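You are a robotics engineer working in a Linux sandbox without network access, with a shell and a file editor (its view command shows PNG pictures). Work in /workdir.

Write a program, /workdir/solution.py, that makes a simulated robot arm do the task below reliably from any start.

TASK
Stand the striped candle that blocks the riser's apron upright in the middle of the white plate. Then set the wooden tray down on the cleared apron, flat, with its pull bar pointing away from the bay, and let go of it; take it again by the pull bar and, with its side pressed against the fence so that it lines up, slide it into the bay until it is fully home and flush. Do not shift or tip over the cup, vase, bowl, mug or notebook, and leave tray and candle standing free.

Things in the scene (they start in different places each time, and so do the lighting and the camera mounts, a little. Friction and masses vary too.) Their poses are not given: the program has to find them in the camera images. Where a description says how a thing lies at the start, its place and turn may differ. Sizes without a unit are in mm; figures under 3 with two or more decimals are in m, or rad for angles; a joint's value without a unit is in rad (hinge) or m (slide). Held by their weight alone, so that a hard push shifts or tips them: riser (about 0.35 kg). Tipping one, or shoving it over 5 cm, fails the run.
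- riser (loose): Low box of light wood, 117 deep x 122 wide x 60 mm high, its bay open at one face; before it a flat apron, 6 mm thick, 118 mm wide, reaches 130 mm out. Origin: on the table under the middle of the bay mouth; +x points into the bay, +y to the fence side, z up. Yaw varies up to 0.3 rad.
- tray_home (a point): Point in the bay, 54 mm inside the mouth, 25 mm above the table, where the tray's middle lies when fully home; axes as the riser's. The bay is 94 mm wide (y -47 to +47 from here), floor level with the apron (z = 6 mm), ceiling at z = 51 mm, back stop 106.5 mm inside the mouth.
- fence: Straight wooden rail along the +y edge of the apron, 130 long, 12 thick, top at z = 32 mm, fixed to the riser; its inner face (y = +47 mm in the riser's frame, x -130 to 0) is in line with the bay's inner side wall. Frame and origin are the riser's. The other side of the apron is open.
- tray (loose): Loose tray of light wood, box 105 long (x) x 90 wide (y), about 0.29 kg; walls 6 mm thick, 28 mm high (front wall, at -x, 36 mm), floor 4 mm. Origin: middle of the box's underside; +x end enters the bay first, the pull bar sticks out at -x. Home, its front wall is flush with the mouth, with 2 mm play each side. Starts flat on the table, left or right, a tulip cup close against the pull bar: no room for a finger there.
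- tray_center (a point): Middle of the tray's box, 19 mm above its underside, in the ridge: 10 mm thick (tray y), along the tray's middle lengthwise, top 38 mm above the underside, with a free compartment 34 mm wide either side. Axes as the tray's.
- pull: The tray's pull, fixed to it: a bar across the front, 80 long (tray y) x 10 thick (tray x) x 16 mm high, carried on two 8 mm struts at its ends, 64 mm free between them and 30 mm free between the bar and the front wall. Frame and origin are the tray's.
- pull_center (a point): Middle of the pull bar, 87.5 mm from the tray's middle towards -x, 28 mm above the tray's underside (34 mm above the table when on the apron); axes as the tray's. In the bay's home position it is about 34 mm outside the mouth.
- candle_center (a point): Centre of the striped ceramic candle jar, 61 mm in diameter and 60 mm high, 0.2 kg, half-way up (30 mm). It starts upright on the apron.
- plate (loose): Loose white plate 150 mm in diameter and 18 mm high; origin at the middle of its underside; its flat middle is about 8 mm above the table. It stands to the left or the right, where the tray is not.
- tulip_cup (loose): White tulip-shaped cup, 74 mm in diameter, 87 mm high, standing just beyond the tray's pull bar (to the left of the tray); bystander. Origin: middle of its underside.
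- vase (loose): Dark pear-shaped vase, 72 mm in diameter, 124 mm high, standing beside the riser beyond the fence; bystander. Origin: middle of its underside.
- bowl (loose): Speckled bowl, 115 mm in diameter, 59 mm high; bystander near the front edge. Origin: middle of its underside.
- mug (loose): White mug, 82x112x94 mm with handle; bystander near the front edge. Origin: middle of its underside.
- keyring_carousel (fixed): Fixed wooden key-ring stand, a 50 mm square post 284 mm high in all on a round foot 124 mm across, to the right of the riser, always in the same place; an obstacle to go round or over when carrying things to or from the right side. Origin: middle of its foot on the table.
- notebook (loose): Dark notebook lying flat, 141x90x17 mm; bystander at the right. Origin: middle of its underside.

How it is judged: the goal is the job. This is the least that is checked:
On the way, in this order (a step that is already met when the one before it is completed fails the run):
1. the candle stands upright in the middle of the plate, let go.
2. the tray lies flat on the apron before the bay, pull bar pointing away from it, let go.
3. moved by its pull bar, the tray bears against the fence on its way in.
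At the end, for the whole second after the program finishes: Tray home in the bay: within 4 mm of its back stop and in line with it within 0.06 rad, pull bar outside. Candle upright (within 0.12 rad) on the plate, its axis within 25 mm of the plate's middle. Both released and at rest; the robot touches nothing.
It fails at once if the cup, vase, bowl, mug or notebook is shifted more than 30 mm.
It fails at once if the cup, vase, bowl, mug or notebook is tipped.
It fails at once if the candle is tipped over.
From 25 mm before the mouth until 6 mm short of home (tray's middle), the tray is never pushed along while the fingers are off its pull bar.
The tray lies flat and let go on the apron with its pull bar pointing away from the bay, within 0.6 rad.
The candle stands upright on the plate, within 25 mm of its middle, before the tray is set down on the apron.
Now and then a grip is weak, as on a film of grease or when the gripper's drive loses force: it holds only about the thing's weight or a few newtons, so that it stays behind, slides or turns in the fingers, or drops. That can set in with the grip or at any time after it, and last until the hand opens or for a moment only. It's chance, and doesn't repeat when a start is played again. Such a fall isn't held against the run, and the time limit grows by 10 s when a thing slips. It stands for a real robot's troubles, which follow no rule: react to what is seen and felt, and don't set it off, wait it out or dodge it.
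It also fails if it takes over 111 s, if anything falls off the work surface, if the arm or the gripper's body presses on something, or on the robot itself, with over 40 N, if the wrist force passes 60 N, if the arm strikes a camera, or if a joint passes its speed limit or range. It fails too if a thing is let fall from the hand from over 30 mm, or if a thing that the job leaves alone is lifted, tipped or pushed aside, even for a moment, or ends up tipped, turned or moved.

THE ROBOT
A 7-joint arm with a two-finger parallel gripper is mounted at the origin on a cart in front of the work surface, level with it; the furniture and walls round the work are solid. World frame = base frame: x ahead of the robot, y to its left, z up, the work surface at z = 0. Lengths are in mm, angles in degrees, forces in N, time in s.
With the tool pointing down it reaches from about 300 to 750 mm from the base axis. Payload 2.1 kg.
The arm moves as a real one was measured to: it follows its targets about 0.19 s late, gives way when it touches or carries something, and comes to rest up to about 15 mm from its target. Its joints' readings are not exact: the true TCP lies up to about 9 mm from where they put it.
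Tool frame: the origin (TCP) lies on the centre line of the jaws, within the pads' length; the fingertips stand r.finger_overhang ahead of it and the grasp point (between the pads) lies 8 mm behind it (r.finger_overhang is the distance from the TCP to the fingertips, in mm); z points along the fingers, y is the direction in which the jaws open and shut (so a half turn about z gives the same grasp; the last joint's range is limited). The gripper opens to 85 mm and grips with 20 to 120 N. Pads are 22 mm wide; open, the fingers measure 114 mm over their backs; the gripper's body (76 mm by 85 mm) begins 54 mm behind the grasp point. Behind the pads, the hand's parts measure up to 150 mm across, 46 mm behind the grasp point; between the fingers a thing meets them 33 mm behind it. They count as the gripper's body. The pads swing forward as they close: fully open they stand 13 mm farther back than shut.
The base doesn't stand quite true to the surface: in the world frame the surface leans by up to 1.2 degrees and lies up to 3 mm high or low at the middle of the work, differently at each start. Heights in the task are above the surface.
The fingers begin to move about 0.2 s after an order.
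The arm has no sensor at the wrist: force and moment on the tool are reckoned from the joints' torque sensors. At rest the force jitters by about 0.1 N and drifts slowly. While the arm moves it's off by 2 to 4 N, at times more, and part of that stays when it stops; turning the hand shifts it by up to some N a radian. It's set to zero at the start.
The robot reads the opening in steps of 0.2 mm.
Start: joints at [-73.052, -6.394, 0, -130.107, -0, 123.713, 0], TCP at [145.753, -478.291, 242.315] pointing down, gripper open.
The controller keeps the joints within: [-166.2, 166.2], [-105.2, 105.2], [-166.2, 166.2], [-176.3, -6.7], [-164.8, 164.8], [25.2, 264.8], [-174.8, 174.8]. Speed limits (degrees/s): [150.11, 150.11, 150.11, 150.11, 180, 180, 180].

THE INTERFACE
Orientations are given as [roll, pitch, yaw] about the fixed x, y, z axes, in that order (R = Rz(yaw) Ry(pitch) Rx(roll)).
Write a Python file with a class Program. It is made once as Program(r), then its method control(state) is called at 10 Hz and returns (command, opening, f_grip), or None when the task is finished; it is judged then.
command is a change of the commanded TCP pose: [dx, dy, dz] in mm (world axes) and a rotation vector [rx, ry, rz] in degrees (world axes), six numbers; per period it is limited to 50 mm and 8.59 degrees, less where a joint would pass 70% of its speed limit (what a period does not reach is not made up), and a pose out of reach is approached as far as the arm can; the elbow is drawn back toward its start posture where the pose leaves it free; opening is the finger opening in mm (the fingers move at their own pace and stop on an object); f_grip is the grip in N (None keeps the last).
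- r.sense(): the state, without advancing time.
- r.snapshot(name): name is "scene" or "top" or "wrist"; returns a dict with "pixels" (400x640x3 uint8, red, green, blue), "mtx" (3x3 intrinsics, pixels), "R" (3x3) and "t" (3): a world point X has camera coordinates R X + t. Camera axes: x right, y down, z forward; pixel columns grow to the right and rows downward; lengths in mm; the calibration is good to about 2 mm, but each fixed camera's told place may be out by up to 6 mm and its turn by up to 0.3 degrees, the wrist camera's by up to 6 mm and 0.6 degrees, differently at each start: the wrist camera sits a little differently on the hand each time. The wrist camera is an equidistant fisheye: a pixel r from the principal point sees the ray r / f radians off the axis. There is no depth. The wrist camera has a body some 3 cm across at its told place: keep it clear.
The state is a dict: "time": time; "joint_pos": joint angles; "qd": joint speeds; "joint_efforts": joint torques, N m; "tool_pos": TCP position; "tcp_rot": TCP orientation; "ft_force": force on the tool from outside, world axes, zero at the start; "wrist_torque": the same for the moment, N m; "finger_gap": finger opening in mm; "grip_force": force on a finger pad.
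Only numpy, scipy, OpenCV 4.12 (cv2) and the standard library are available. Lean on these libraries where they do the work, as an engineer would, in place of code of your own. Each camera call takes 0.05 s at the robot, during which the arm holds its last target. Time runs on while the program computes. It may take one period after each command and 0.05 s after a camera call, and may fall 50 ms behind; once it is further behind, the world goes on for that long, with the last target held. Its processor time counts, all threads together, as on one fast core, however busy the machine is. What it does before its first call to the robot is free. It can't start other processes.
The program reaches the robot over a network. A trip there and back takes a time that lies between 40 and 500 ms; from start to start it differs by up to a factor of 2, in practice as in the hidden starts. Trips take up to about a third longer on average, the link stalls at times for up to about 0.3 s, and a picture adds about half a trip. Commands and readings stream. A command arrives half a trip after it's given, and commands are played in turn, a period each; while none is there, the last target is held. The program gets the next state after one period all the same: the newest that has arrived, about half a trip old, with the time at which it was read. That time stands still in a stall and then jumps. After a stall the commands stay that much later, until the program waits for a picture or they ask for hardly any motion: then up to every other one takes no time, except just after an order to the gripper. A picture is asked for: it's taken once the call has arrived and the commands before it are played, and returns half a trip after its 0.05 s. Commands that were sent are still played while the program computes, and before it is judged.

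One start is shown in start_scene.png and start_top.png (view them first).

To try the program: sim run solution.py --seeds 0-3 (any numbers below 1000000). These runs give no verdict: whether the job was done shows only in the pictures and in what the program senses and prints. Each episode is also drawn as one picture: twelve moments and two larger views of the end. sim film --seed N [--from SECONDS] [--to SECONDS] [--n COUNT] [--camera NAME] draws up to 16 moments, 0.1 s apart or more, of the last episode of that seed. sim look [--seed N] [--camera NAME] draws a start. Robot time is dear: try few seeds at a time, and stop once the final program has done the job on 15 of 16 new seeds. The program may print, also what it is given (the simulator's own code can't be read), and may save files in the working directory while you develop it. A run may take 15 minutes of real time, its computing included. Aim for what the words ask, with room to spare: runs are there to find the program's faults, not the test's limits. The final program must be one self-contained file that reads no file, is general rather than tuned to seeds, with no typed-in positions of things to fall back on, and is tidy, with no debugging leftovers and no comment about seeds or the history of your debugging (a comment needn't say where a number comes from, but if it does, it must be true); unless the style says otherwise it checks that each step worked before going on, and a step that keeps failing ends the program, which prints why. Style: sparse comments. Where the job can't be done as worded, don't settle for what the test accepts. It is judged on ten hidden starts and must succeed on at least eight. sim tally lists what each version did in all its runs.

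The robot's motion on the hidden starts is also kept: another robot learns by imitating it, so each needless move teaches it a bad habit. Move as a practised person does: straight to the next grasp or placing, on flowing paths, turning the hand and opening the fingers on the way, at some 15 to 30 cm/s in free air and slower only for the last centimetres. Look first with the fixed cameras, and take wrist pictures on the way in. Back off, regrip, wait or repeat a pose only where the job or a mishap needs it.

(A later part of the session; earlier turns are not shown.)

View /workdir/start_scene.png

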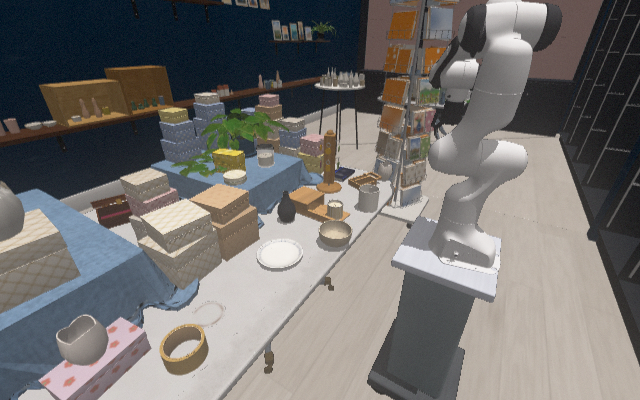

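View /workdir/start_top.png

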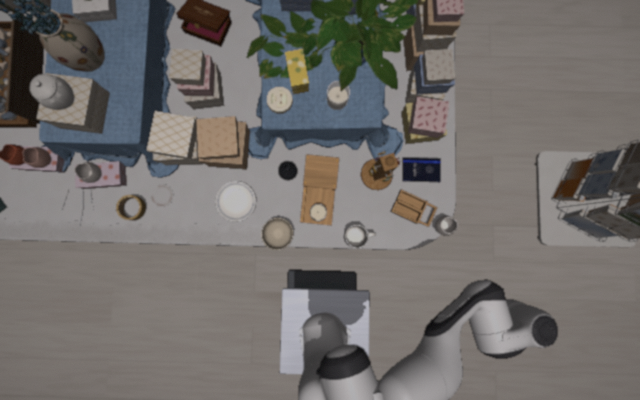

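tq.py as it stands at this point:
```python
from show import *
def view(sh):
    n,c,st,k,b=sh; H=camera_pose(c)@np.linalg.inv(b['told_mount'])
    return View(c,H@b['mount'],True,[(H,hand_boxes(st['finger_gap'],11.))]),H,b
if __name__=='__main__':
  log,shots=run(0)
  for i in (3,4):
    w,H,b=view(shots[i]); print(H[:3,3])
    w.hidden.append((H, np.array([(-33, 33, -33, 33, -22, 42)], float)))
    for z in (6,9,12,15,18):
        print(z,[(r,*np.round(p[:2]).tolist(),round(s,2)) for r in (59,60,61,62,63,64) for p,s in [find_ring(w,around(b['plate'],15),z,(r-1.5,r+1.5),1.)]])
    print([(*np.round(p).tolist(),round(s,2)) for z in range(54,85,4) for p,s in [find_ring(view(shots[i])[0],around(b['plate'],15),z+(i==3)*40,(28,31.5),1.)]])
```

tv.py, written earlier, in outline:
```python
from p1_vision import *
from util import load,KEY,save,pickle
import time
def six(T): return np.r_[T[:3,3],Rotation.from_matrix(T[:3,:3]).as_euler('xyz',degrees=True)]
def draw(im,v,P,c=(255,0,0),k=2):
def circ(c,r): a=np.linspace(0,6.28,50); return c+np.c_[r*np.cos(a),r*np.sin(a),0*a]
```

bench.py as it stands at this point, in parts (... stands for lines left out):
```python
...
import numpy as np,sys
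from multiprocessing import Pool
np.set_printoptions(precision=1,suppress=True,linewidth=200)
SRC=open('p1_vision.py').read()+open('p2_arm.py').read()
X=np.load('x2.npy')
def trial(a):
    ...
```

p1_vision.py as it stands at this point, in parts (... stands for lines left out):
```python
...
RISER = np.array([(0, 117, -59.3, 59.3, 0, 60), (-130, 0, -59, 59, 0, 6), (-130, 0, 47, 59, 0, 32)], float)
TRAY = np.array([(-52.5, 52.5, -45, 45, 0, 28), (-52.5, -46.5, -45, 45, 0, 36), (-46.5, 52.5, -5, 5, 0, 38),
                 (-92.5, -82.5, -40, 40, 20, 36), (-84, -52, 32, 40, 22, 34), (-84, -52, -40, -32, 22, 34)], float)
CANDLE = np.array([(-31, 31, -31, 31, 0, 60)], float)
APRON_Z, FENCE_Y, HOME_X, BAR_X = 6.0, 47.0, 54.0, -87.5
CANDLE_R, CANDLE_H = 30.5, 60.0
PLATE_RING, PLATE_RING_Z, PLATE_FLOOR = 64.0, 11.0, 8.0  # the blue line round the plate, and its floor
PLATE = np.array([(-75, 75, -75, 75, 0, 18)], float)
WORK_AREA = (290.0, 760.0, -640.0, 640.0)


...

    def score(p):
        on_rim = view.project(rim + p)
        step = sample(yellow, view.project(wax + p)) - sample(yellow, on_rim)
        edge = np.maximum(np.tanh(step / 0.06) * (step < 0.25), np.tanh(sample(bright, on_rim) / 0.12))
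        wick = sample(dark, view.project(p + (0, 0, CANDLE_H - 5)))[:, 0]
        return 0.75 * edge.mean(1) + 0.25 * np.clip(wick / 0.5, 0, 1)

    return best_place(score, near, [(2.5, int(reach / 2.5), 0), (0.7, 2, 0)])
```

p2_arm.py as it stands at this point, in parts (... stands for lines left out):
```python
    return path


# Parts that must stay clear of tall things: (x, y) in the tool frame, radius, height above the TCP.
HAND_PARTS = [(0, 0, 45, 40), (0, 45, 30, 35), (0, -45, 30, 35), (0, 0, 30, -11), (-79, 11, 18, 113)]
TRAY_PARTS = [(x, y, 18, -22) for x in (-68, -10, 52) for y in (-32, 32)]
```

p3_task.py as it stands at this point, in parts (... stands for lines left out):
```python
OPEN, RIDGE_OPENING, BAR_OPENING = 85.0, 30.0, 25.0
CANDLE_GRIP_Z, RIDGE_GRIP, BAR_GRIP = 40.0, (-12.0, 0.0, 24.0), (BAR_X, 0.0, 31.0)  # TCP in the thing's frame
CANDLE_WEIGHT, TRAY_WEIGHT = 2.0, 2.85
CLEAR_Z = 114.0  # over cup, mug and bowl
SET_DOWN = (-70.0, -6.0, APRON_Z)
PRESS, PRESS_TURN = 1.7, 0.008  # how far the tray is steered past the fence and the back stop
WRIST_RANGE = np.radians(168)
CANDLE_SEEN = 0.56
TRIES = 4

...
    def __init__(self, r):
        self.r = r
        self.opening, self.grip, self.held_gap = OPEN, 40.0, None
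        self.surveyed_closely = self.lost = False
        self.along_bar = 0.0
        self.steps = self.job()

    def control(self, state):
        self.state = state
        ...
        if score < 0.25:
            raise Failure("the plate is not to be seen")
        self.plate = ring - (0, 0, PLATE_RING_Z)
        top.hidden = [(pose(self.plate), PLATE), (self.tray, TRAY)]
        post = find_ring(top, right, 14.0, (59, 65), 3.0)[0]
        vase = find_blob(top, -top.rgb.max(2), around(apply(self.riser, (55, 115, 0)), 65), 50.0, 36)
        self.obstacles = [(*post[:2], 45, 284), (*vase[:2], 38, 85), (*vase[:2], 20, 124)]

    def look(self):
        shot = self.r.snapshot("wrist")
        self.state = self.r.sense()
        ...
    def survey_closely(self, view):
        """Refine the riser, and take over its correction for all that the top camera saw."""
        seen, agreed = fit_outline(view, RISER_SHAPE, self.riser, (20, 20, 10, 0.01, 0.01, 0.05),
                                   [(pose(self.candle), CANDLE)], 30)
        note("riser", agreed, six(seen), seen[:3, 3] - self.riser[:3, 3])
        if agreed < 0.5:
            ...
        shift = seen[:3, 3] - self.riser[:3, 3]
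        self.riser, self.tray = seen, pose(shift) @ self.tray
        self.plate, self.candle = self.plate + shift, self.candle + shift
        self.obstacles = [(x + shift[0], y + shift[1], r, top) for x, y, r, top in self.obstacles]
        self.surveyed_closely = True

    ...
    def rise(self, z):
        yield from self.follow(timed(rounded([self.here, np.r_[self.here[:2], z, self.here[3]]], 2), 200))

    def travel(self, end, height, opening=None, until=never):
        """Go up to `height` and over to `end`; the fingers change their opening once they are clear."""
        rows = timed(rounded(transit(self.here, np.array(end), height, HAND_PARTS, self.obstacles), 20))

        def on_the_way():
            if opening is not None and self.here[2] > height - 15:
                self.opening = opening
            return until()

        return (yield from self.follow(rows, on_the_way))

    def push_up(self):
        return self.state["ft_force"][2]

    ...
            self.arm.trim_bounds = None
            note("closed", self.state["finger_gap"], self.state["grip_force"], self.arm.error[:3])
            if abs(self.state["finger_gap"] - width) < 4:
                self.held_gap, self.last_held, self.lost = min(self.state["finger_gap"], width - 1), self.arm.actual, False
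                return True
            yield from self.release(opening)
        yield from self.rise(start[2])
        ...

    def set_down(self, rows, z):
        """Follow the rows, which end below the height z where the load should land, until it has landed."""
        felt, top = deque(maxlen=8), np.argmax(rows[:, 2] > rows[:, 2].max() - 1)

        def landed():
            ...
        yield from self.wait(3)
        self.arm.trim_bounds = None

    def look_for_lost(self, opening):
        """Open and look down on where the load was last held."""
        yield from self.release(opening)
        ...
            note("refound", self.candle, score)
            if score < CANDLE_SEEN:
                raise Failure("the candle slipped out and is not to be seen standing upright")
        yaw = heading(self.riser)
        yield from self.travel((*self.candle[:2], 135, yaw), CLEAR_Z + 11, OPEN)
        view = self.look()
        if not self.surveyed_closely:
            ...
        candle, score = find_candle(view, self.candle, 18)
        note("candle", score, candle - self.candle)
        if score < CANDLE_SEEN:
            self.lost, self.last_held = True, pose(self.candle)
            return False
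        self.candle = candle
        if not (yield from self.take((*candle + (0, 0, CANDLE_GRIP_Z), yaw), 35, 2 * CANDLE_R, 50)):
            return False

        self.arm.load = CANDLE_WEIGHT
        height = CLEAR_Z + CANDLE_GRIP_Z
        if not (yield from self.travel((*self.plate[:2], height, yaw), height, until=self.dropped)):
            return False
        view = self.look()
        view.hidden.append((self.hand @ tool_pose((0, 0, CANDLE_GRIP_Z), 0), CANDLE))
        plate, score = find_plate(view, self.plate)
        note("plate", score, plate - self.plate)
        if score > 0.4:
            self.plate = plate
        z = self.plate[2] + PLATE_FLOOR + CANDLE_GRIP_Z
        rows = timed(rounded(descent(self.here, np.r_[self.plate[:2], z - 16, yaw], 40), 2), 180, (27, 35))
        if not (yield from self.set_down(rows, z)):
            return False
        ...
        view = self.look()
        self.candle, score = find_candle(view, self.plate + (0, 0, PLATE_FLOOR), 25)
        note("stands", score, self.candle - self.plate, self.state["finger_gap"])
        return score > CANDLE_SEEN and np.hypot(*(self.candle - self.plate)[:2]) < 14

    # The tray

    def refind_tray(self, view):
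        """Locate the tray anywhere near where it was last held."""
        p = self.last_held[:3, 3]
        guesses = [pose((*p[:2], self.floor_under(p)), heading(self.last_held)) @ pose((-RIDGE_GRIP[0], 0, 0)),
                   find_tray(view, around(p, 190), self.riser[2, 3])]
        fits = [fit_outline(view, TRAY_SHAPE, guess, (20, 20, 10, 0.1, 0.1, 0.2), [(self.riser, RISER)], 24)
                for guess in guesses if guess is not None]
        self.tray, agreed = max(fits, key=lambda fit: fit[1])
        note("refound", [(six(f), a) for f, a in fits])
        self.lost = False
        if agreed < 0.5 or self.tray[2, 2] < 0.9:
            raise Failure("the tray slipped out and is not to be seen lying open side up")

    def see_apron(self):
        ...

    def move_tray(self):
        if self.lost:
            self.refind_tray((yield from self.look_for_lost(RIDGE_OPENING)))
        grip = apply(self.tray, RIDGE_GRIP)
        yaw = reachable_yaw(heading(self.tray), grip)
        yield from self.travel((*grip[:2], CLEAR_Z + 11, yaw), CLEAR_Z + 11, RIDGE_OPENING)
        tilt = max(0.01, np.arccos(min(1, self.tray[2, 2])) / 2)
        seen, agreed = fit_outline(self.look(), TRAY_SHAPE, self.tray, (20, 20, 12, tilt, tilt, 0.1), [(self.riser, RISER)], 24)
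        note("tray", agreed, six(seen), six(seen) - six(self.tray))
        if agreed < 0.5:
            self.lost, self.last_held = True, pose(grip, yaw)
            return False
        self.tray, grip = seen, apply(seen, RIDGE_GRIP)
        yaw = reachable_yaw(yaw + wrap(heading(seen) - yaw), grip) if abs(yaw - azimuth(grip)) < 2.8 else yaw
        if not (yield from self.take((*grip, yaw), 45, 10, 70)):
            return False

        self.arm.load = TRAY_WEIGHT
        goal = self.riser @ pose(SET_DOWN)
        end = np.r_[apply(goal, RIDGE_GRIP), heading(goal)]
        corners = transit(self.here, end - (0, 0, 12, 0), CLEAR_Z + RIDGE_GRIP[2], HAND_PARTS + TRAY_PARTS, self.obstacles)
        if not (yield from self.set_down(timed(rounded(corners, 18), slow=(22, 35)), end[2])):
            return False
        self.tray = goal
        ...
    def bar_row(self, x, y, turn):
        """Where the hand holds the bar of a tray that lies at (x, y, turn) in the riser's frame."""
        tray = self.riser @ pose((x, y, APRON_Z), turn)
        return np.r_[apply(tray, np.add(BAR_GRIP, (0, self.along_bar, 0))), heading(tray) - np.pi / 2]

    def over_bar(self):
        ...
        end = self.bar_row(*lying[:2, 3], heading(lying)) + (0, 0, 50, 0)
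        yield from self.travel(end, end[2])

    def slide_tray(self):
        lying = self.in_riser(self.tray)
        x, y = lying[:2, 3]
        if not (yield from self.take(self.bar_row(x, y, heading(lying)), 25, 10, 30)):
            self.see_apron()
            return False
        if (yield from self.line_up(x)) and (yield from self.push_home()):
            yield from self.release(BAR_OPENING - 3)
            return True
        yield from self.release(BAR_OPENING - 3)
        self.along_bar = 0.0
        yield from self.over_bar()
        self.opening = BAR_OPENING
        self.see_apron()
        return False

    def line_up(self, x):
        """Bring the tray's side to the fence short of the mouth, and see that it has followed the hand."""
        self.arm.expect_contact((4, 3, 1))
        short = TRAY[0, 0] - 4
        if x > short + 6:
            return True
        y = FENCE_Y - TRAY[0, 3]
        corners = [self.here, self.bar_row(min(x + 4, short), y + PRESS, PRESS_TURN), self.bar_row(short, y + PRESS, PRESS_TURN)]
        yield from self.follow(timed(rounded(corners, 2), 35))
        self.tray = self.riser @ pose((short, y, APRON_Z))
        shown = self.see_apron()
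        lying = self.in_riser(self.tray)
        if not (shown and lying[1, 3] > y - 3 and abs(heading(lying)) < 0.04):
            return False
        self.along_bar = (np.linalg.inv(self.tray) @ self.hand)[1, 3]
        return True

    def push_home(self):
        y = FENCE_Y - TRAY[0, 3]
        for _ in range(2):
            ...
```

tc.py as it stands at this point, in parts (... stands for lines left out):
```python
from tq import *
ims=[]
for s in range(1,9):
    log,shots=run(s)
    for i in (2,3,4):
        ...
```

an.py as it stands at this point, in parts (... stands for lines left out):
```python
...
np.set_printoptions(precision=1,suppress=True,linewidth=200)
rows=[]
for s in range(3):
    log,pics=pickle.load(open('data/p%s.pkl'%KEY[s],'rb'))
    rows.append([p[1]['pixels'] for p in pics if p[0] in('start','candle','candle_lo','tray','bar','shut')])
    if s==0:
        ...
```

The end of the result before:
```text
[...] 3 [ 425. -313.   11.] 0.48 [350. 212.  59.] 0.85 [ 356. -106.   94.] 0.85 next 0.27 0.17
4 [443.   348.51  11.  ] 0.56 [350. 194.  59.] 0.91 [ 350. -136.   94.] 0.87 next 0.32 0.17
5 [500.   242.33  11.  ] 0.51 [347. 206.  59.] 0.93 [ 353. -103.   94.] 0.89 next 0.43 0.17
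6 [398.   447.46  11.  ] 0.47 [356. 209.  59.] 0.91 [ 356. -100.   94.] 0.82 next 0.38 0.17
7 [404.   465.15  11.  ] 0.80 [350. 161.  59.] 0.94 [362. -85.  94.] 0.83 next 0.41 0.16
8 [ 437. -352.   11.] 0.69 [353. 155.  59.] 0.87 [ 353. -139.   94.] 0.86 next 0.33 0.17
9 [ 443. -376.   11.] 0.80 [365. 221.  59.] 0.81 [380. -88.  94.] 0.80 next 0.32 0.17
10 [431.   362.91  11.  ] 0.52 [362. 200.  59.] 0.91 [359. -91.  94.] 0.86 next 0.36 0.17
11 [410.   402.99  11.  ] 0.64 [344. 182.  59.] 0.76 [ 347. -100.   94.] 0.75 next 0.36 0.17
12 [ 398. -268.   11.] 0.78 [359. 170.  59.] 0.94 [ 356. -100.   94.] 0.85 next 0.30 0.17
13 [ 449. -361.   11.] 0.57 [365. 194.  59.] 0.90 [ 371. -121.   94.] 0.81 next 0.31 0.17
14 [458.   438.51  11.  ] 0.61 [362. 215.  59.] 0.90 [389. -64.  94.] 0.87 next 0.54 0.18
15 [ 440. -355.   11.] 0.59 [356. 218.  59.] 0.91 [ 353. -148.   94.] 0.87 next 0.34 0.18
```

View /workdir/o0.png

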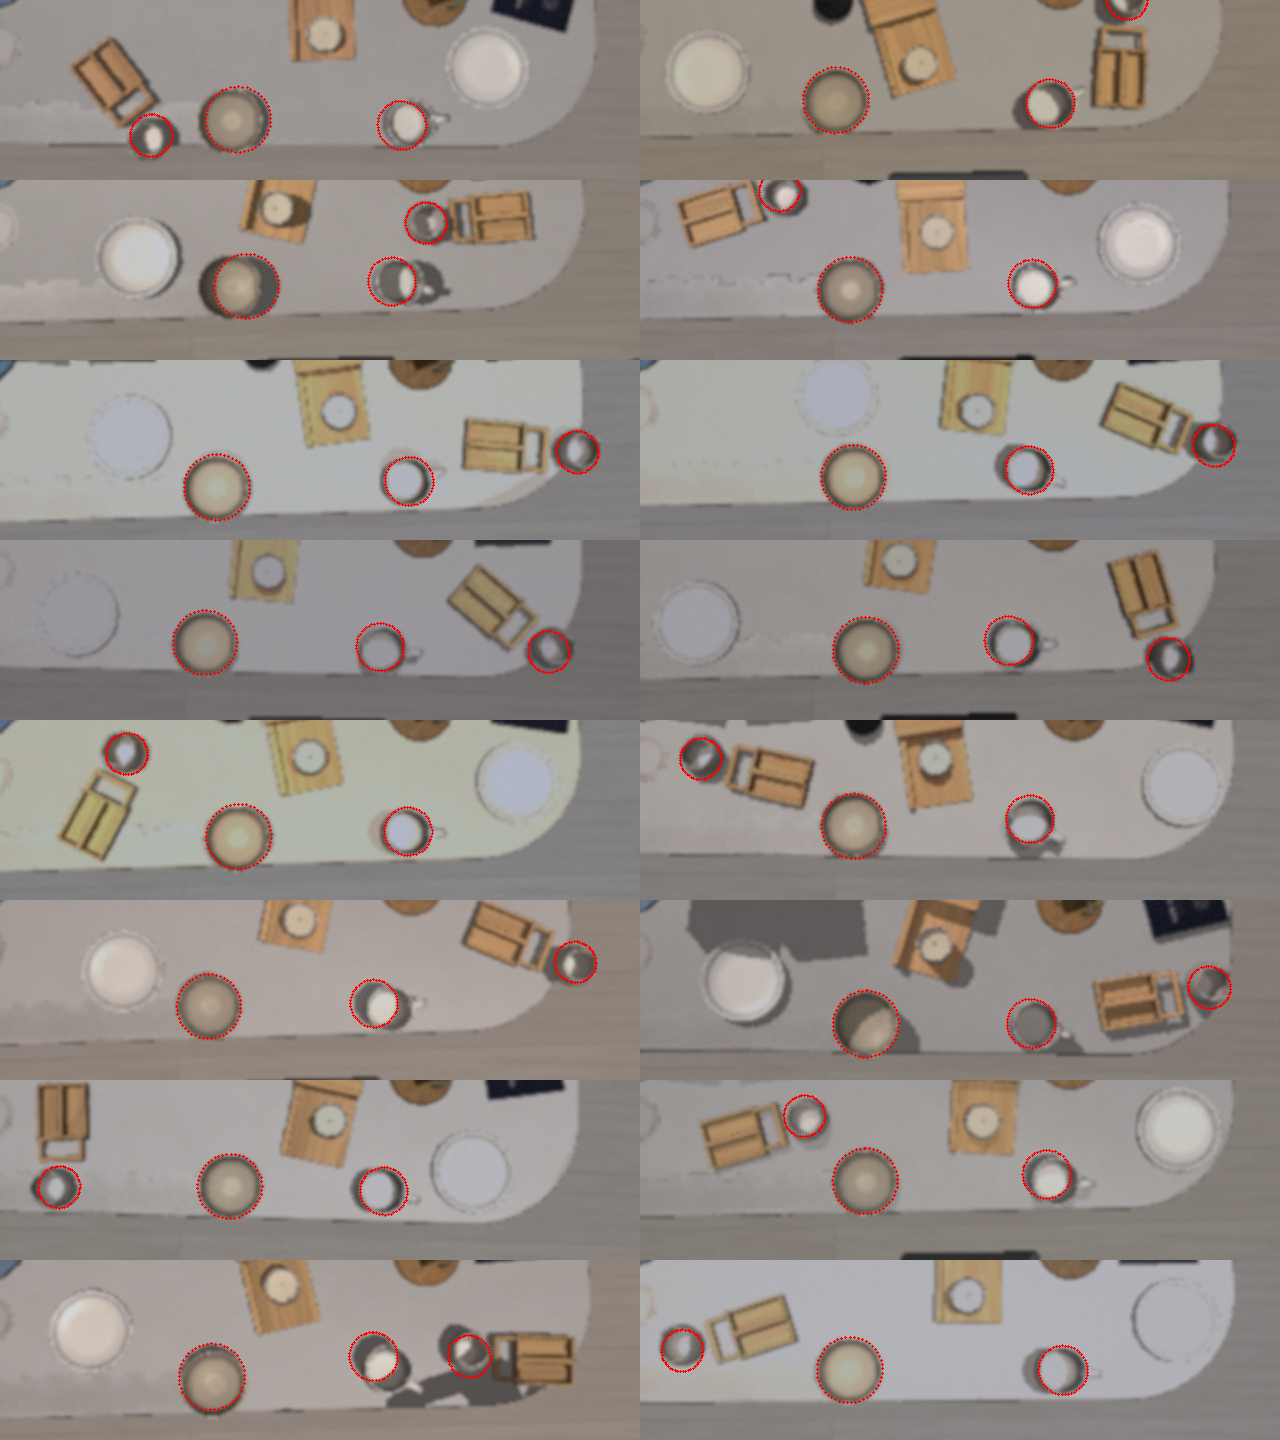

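```bash
cd /workdir; python3 - <<'E'
s=open('p1_vision.py').read()
s=s.replace('''        step = sample(yellow, view.project(wax + p)) - sample(yellow, on_rim)
''','''        inside = sample(yellow, view.project(wax + p))
        step = inside - sample(yellow, on_rim)
        stripes = np.minimum(np.abs(np.diff(inside)), 0.08).mean(1) / 0.08
''').replace("return 0.75 * edge.mean(1) + 0.25 * np.clip(wick / 0.5, 0, 1)","return 0.75 * edge.mean(1) + 0.25 * np.clip(wick / 0.5, 0, 1) - 0.8 * np.maximum(stripes - 0.2, 0)")
s=s.replace("CANDLE = np.array([(-31, 31, -31, 31, 0, 60)], float)\n","").replace("PLATE = np.array([(-75, 75, -75, 75, 0, 18)], float)\n","")
s=s.replace('''def pose(''','''def block(radius, height):
    return np.array([(-radius, radius, -radius, radius, 0, height)], float)


def pose(''',1)
s=s.replace("WORK_AREA = (290.0, 760.0, -640.0, 640.0)","WORK_AREA, FRONT_AREA = (290.0, 760.0, -640.0, 640.0), (290.0, 450.0, -400.0, 400.0)")
open('p1_vision.py','w').write(s)

s=open('p2_arm.py').read()
s=s[:s.index("# Parts that must stay")]+'''# What must stay clear of things: (x, y) in the tool frame, radius, and height of the underside above the TCP.
HAND_PARTS = [(0, 0, 45, 40), (0, 45, 30, 35), (0, -45, 30, 35), (0, 0, 30, -11), (-79, 11, 18, 113)]
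CANDLE_PARTS = [(0, 0, 31, -40), (0, 36, 13, -8), (0, -36, 13, -8)]
TRAY_PARTS = [(x, y, 18, z) for x, z in ((-68, -4), (-28, -24), (12, -24), (52, -24)) for y in (-30, 30)]
NEAREST, FARTHEST = 310.0, 490.0  # a detour stays between these values of x


def clearance(path, parts, things):
    """Room across and room above, by row of the path, part and upright cylinder (x, y, radius, top)."""
    x, y, radius, height = np.transpose(parts)
    cos, sin = np.cos(path[:, 3:]), np.sin(path[:, 3:])
    px, py = path[:, :1] + cos * x + sin * y, path[:, 1:2] + sin * x - cos * y
    ox, oy, r, top = np.transpose(things)
    across = np.hypot(px[..., None] - ox, py[..., None] - oy) - radius[:, None] - r
    return across, (path[:, 2:3] + height)[..., None] - top


def transit(start, end, heights, things, load=()):
    """Corners of the lowest, straightest way up, across and down that is clear of the things.

    A load is taken round them rather than over them where it can be, in case it slips.
    """
    u = np.linspace(0, 1, 40)[:, None]
    inner, outer = min(NEAREST, start[0], end[0]), max(FARTHEST, start[0], end[0])
    best = (np.inf, None)
    for height, bow in itertools.product(heights, range(-120, 81, 10)):
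        path = start + (end - start) * u
        path[:, :2] += unit(start[:2] + end[:2]) * bow * 4 * u * (1 - u)
        path[:, 2] = max(start[2], height) + (max(end[2], height) - max(start[2], height)) * smoothstep(u[:, 0])
        if path[:, 0].min() < inner - 1 or path[:, 0].max() > outer + 1:
            continue
        across, above = clearance(path, [*load, *HAND_PARTS], things)
        room = np.maximum(across, 1.25 * above).min(1)
        needed = np.clip(np.minimum(room[0], room[-1]) - 2, 14, 22)
        cost = height + 0.3 * abs(bow) + 30 * np.maximum(needed - room.min(0), 0).sum()
        if load:
            cost += 60 * np.mean(across[:, :len(load)].min((1, 2)) < 0)
        if cost < best[0]:
            best = (cost, path)
    return np.vstack([start, best[1], end])
'''
open('p2_arm.py','w').write(s)

s=open('p3_task.py').read()
s=s.replace("CLEAR_Z = 114.0  # over cup, mug and bowl","HOVER_Z = 125.0  # the fingertips clear cup, mug and bowl\nCARRY_Z = np.array([55.0, 80.0, 114.0])  # a load's underside clears fence; bowl and riser; cup and mug")
s=s.replace("CLEAR_Z + 11","HOVER_Z")
a=s.index("        top.hidden = [(pose(self.plate)"); b=s.index("    def look(self)")
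s=s[:a]+'''        self.survey_bystanders(top, right)

    def survey_bystanders(self, top, right):
        cup = apply(self.tray, (-140, 0, 0))
        top.hidden = [(pose(self.plate), block(60, 18)), (self.tray, TRAY), (self.riser, RISER), (pose(cup), block(32, 87))]
        post = find_ring(top, right, 14.0, (59, 65), 3.0)[0]
        vase = find_blob(top, -top.rgb.max(2), around(apply(self.riser, (55, 115, 0)), 65), 50.0, 36)
        bowl, bowl_score = find_ring(top, FRONT_AREA, 59.0, (53, 60), 3.0)
        top.hidden.append((pose(bowl * (1, 1, 0)), block(52, 59)))
        mug, mug_score = find_ring(top, FRONT_AREA, 94.0, (36, 43), 3.0)
        self.carry_heights = CARRY_Z if min(bowl_score, mug_score) > 0.65 else CARRY_Z[-1:]
        # Bowl and mug are padded, for the handle and because their shadows mislead the ring search.
        self.things = [(*post[:2], 45, 284), (*vase[:2], 38, 85), (*vase[:2], 20, 124), (*cup[:2], 40, 87),
                       (*bowl[:2], 70, 59), (*mug[:2], 70, 94)]
        self.things += [(*apply(self.riser, (x, y, 0))[:2], 30, 60) for x in (28, 89) for y in (-35, 0, 35)]

'''+s[b:]
s=s.replace("self.obstacles = [(x + shift[0], y + shift[1], r, top) for x, y, r, top in self.obstacles]","self.things = np.add(self.things, (*shift[:2], 0, 0))")
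s=s.replace("[(pose(self.candle), CANDLE)], 30)","[(pose(self.candle), block(CANDLE_R, CANDLE_H))], 30)").replace("CANDLE_GRIP_Z), 0), CANDLE))","CANDLE_GRIP_Z), 0), block(CANDLE_R, CANDLE_H)))")
s=s.replace('''    def travel(self, end, height, opening=None, until=never):''','''    def travel(self, end, height, opening=None):''')
s=s.replace("transit(self.here, np.array(end), height, HAND_PARTS, self.obstacles), 20))","transit(self.here, np.array(end), [height], self.things), 20))")
a=s.index("\n        def on_the_way"); b=s.index("    def push_up")
s=s[:a]+'''        for row, ahead in zip(rows, [*rows[1:], None]):
            if opening is not None and row[2] > height - 15:
                self.opening = opening
            yield from self.step(row, ahead)

'''+s[b:]
a=s.index("    def look_for_lost"); b=s.index("        yaw = heading(self.riser)\n        yield from self.travel")
s=s[:a]+'''    def search(self, name, opening, locate):
        """Open, and look for a lost thing where it was last held, then where it was taken."""
        yield from self.release(opening)
        for place in self.last_held, self.taken_at:
            note("lost at", place[:3, 3])
            yield from self.travel((*place[:2, 3], 160, reachable_yaw(heading(place), place[:3, 3])), 150)
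            if locate(self.look(), place):
                self.lost = False
                return
        raise Failure(f"the {name} is lost, or is no longer the right way up")

    def miss(self, place):
        self.lost, self.last_held, self.taken_at = True, place, place
        return False

    # The candle

    def locate_candle(self, view, place):
        self.candle, score = find_candle(view, np.r_[place[:2, 3], self.riser[2, 3] + 3], 130)
        self.candle[2] = self.floor_under(self.candle)
        note("refound", self.candle, score)
        return score > CANDLE_SEEN

    def move_candle(self):
        if self.lost:
            yield from self.search("candle", OPEN, self.locate_candle)
'''+s[b:]
s=s.replace('''            self.lost, self.last_held = True, pose(self.candle)
            return False''','''            return self.miss(pose(self.candle))''').replace('''            self.lost, self.last_held = True, pose(grip, yaw)
            return False''','''            return self.miss(pose(grip, yaw))''')
s=s.replace('''                self.held_gap, self.last_held, self.lost = min(self.state["finger_gap"], width - 1), self.arm.actual, False
''','''                self.held_gap = min(self.state["finger_gap"], width - 1)
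                self.last_held = self.taken_at = self.arm.actual
''')
s=s.replace('''        height = CLEAR_Z + CANDLE_GRIP_Z
        if not (yield from self.travel((*self.plate[:2], height, yaw), height, until=self.dropped)):
''','''        heights = self.carry_heights + self.riser[2, 3] + CANDLE_GRIP_Z
        corners = transit(self.here, np.r_[self.plate[:2], heights[0], yaw], heights, self.things, CANDLE_PARTS)
        note("carry", corners[20], (corners[0] + corners[-1]) / 2)
        if not (yield from self.follow(timed(rounded(corners, 18), CARRY_SPEED), self.dropped)):
''').replace("z - 16, yaw], 40)","z - 16, yaw], 32)")
s=s.replace('''        return score > CANDLE_SEEN and np.hypot''','''        self.lost = score < CANDLE_SEEN
        return not self.lost and np.hypot''')
s=s.replace("CANDLE_SEEN = 0.56","CARRY_SPEED = 230.0\nCANDLE_SEEN = 0.56")
s=s.replace('''    def refind_tray(self, view):
        """Locate the tray anywhere near where it was last held."""
        p = self.last_held[:3, 3]''','''    def locate_tray(self, view, place):
        p = place[:3, 3]''').replace("heading(self.last_held)) @","heading(place)) @")
s=s.replace('''        self.lost = False
        if agreed < 0.5 or self.tray[2, 2] < 0.9:
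            raise Failure("the tray slipped out and is not to be seen lying open side up")
''','''        return agreed > 0.55 and self.tray[2, 2] > 0.9
''').replace("self.refind_tray((yield from self.look_for_lost(RIDGE_OPENING)))",'yield from self.search("tray", RIDGE_OPENING, self.locate_tray)')
s=s.replace('''        corners = transit(self.here, end - (0, 0, 12, 0), CLEAR_Z + RIDGE_GRIP[2], HAND_PARTS + TRAY_PARTS, self.obstacles)
        if not (yield from self.set_down(timed(rounded(corners, 18), slow=(22, 35)), end[2])):''','''        height = CARRY_Z[-1] + self.riser[2, 3] + RIDGE_GRIP[2]
        corners = transit(self.here, end - (0, 0, 12, 0), [height], self.things, TRAY_PARTS)
        note("carry", corners[20], (corners[0] + corners[-1]) / 2)
        if not (yield from self.set_down(timed(rounded(corners, 18), CARRY_SPEED, (22, 35)), end[2])):''')
s=s.replace("felt, top = deque(maxlen=8), np.argmax(rows[:, 2] > rows[:, 2].max() - 1)","felt = deque(maxlen=8)")
s=s.replace('''        yaw = reachable_yaw(yaw + wrap(heading(seen) - yaw), grip) if abs(yaw - azimuth(grip)) < 2.8 else yaw
''','''        yaw = np.clip(yaw + wrap(heading(seen) - yaw), azimuth(grip) - WRIST_RANGE, azimuth(grip) + WRIST_RANGE)
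''')
s=s[:s.index("    def push_home")]+'''    def push_home(self, y):
        """Slide to the back stop. The loose riser yields to a hard push, so the camera tells when it is there."""
        end, before = self.bar_row(HOME_X + PRESS, y, PRESS_TURN), -np.inf
        for _ in range(3):
            free = self.state["ft_force"]
            rows = timed(rounded([self.here, end], 2), 80, (7, 22))
            yield from self.follow(rows, lambda: np.linalg.norm(self.state["ft_force"] - free) > 15)
            yield from self.wait(8, lambda: self.arm.error[:3] @ self.riser[:3, 0] < 1.2)
            self.tray = self.riser @ pose((HOME_X, AT_FENCE, APRON_Z))
            self.see_apron()
            x = self.in_riser(self.hand)[0, 3] - BAR_X
            self.tray = self.riser @ pose((x, AT_FENCE, APRON_Z))
            short, stopped = HOME_X - x, x < before + 0.7
            if short < 1.8 or stopped:
                return short < 3.5
            if short > 15:
                return False
            self.arm.expect_contact((4, 1, 1))
            end, before = self.here + np.r_[self.riser[:3, 0] * (short + PRESS), 0], x
        return False
'''
a=s.index("    def slide_tray"); b=s.index("    def push_home")
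s=s[:a]+'''    def slide_tray(self):
        lying = self.in_riser(self.tray)
        x, y = lying[:2, 3]
        if not (yield from self.take(self.bar_row(x, y, heading(lying)), 25, 10, 30)):
            self.see_apron()
            return False
        self.arm.expect_contact((4, 3, 1))
        if x < BEFORE_MOUTH + 6:
            y = yield from self.line_up(x)
        home = y is not None and (yield from self.push_home(y))
        yield from self.release(BAR_OPENING - 3)
        if not home:
            yield from self.over_bar()
            self.opening = BAR_OPENING
            self.see_apron()
        return home

    def line_up(self, x):
        """Press the tray's side to the fence short of the mouth; the y to steer for, or None if it stayed behind."""
        y = AT_FENCE + PRESS
        corners = [self.bar_row(at, y, PRESS_TURN) for at in (min(x + 4, BEFORE_MOUTH), BEFORE_MOUTH)]
        yield from self.follow(timed(rounded([self.here, *corners], 2), 35))
        self.tray = self.riser @ pose((BEFORE_MOUTH, AT_FENCE, APRON_Z))
        shown = self.see_apron()
        lying = self.in_riser(self.tray)
        if shown and lying[1, 3] > AT_FENCE - 3 and abs(heading(lying)) < 0.04:
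            return y + (np.linalg.inv(self.tray) @ self.hand)[1, 3]
        return None

'''+s[b:]
s=s.replace("np.add(BAR_GRIP, (0, self.along_bar, 0))","BAR_GRIP").replace("        self.along_bar = 0.0\n","")
s=s.replace("PRESS, PRESS_TURN =","AT_FENCE, BEFORE_MOUTH = FENCE_Y - TRAY[0, 3], TRAY[0, 0] - 4  # the tray's middle in the riser's frame\nPRESS, PRESS_TURN =")
open('p3_task.py','w').write(s)
s=open('tc.py').read().replace("range(1,9)","range(2,10)")
open('tc.py','w').write(s)
E
python3 tc.py | cut -c1-70; python3 -c "
from tq import *
log,shots=run(9)
for i in range(3,len(shots)):
    w,H,b=view(shots[i]); print(round(find_candle(w,np.r_[H[:2,3],5],130)[1],2),end=' ')
"
cat > tpl.py <<'E'
exec(open('p1_vision.py').read()+open('p2_arm.py').read()+open('p3_task.py').read())
from tv import draw,big,circ,load,save,pickle,KEY,time
log,pics=pickle.load(open('data/p%s.pkl'%KEY[0],'rb')); ims=[]
for s in range(16):
    class R:
        finger_overhang=11.
        def snapshot(_,n): return load(s)['top'] if n=='top' else pics[0][1]
        def sense(_): return pics[0][2]
    p=Program(R()); t=time.time(); p.survey(); t1=time.time(); d=load(s)['top']; v=View(d,camera_pose(d),False); im=big(v,2); y=heading(p.riser)
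    a=transit(np.r_[p.candle[:2],46,y],np.r_[p.plate[:2],95,y],p.carry_heights+40,p.things,CANDLE_PARTS); t2=time.time()
    g=apply(p.tray,RIDGE_GRIP); G=p.riser@pose(SET_DOWN)
    b=transit(np.r_[g,reachable_yaw(heading(p.tray),g)],np.r_[apply(G,RIDGE_GRIP),y],[138],p.things,TRAY_PARTS)
    c=transit(np.r_[p.plate[:2],48,y],np.r_[g[:2],125,reachable_yaw(heading(p.tray),g)],[125],p.things)
    o=[]
    for path,parts,col in((a,CANDLE_PARTS,(255,0,0)),(b,TRAY_PARTS,(0,0,255)),(c,[],(0,160,0))):
        ac,ab=clearance(path[1:-1],parts+HAND_PARTS,p.things); o.append(np.maximum(ac,ab).min((0,1))[:6].round().astype(int)); draw(im,v,path[:,:3]*[1,1,0]+[0,0,40],col)
    print(s,a[20,2]-40,*o,'%.2f %.3f'%(t1-t,t2-t1)); ims.append(im[280:520,320:960])
save('o0.png',np.vstack([np.hstack(ims[i:i+2]) for i in range(0,16,2)]))
E
python3 tpl.py
```

View /workdir/o0.png

```text
2 2 [ 5.  -3.6  0. ] 0.93 [0. 0. 0.] none: 0.30 0.03 0.28
2 3 [-2.5  0.7  0. ] 0.92 [0. 0. 0.] none: 0.45 0.03 0.27
2 4 [-5.  0.  0.] 0.84 [0. 0. 0.] none: 0.43 0.03 0.14
3 2 [ 8.9 -0.7  0. ] 0.84 [0. 0. 0.] none: 0.27 0.03 0.17
3 3 [-2.5 -0.7  0. ] 0.85 [0. 0. 0.] none: 0.37 0.02 0.14
3 4 [-2.5  0.   0. ] 0.83 [0. 0. 0.] none: 0.33 0.02 0.14
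4 2 [ 11.8 -13.2   0. ] 0.87 [0. 0. 0.] none: 0.35 0.04 0.23
4 3 [-1.8 -0.7  0. ] 0.89 [0. 0. 0.] none: 0.35 0.02 0.13
4 4 [-2.5 -0.7  0. ] 0.84 [0. 0. 0.] none: 0.40 0.03 0.13
5 2 [ 3.9 -7.5  0. ] 0.79 [0. 0. 0.] none: 0.41 0.03 0.13
5 3 [-2.5  0.7  0. ] 0.86 [0. 0. 0.] none: 0.54 0.03 0.13
5 4 [-3.2  0.   0. ] 0.85 [0. 0. 0.] none: 0.35 0.03 0.13
6 2 [ 3.2 -5.   0. ] 0.85 [0. 0. 0.] none: 0.33 0.03 0.13
6 3 [-1.8  0.   0. ] 0.87 [0. 0. 0.] none: 0.29 0.02 0.14
6 4 [-4.3 -0.7  0. ] 0.86 [0.4 0.  0. ] none: 0.39 0.03 0.14
7 2 [ 2.5 -8.2  0. ] 0.84 [0. 0. 0.] none: 0.34 0.03 0.14
7 3 [-3.6  0.7  0. ] 0.88 [0. 0. 0.] none: 0.40 0.03 0.14
7 4 [-5.  0.  0.] 0.86 [0. 0. 0.] none: 0.35 0.03 0.13
8 2 [ 6.4 -7.5  0. ] 0.88 [0. 0. 0.] none: 0.32 0.03 0.14
8 3 [-1.8 -0.7  0. ] 0.87 [0. 0. 0.] none: 0.36 0.03 0.14
8 4 [-0.7 -0.7  0. ] 0.85 [0. 0. 0.] none: 0.43 0.03 0.14
9 2 [-3.6 -9.3  0. ] 0.87 [0. 0. 0.] none: 0.34 0.03 0.15
9 3 [  6.4 -17.5   0. ] 0.20 [-75.7 148.2   0. ] none: 0.40 0.02 0.21
9 4 [-5.   6.4  0. ] 0.34 [ 55.  -28.9   0. ] none: 0.35 0.03 0.14
0.41 0.4 0.39 0.31 0.4 0.43 0.41 0.38 0.43 0.41 0.41 0 55.0 [ 23 106 124 241  80  31] [93 57 75 27 55 50] [ 48 141 159  32  55  20] 0.51 0.020
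1 80.0 [179  46  50 267  21  95] [35 73 91 35 55 20] [37 57 39 58 55 20] 0.48 0.020
2 55.0 [170  92 110 152  25  94] [25 71 89 27 55 20] [ 23 175 193  27  55  20] 0.46 0.019
3 114.0 [ 28 104 103 184  80  20] [170  29  41  27  55  42] [42 36 36 27 55 20] 0.49 0.019
4 55.0 [ 68  40  44 317  23  46] [ 23  64  82  46 114  20] [39 75 84 58 55 20] 0.47 0.021
5 55.0 [ 92  58  76 310  45  31] [ 22  69  87  46 109  20] [24 75 83 58 55 20] 0.46 0.017
6 55.0 [180  77  95 409  25 101] [28 77 95 46 55 20] [ 46 150 168  58  55  20] 0.46 0.017
7 55.0 [174 111 129 389  33  97] [ 29  88 106  43  55  20] [ 51 183 201  58  55  20] 0.46 0.018
8 114.0 [ 27 100  96 212  84  20] [108  29  41  27  55  51] [45 75 89 38 55 20] 0.48 0.017
9 114.0 [ 31  72  67 309  87  20] [160  29  27  46  55  40] [48 38 36 58 55 20] 0.49 0.018
10 55.0 [105 100 118 385  23  60] [ 28  83 101  46  75  20] [ 24 174 192  58  55  20] 0.48 0.018
11 55.0 [152 104 122 378  31  78] [ 31  87 105  46  55  20] [ 55 180 198  58  55  20] 0.48 0.019
12 114.0 [ 36 104 113 388 105  20] [102  57  75  41  55  21] [ 79 112 130  56  55  20] 0.44 0.019
13 114.0 [ 23 104 101 203 119  20] [79 37 55 27 55 20] [37 75 70 27 55 20] 0.43 0.018
14 55.0 [152  47  53 244  31  76] [31 76 94 27 60 20] [ 64  89 107  27  55  20] 0.46 0.018
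15 114.0 [ 24 104 113 400 129  20] [84 43 61 46 55 52] [ 47  98 116  58  55  20] 0.46 0.018
```

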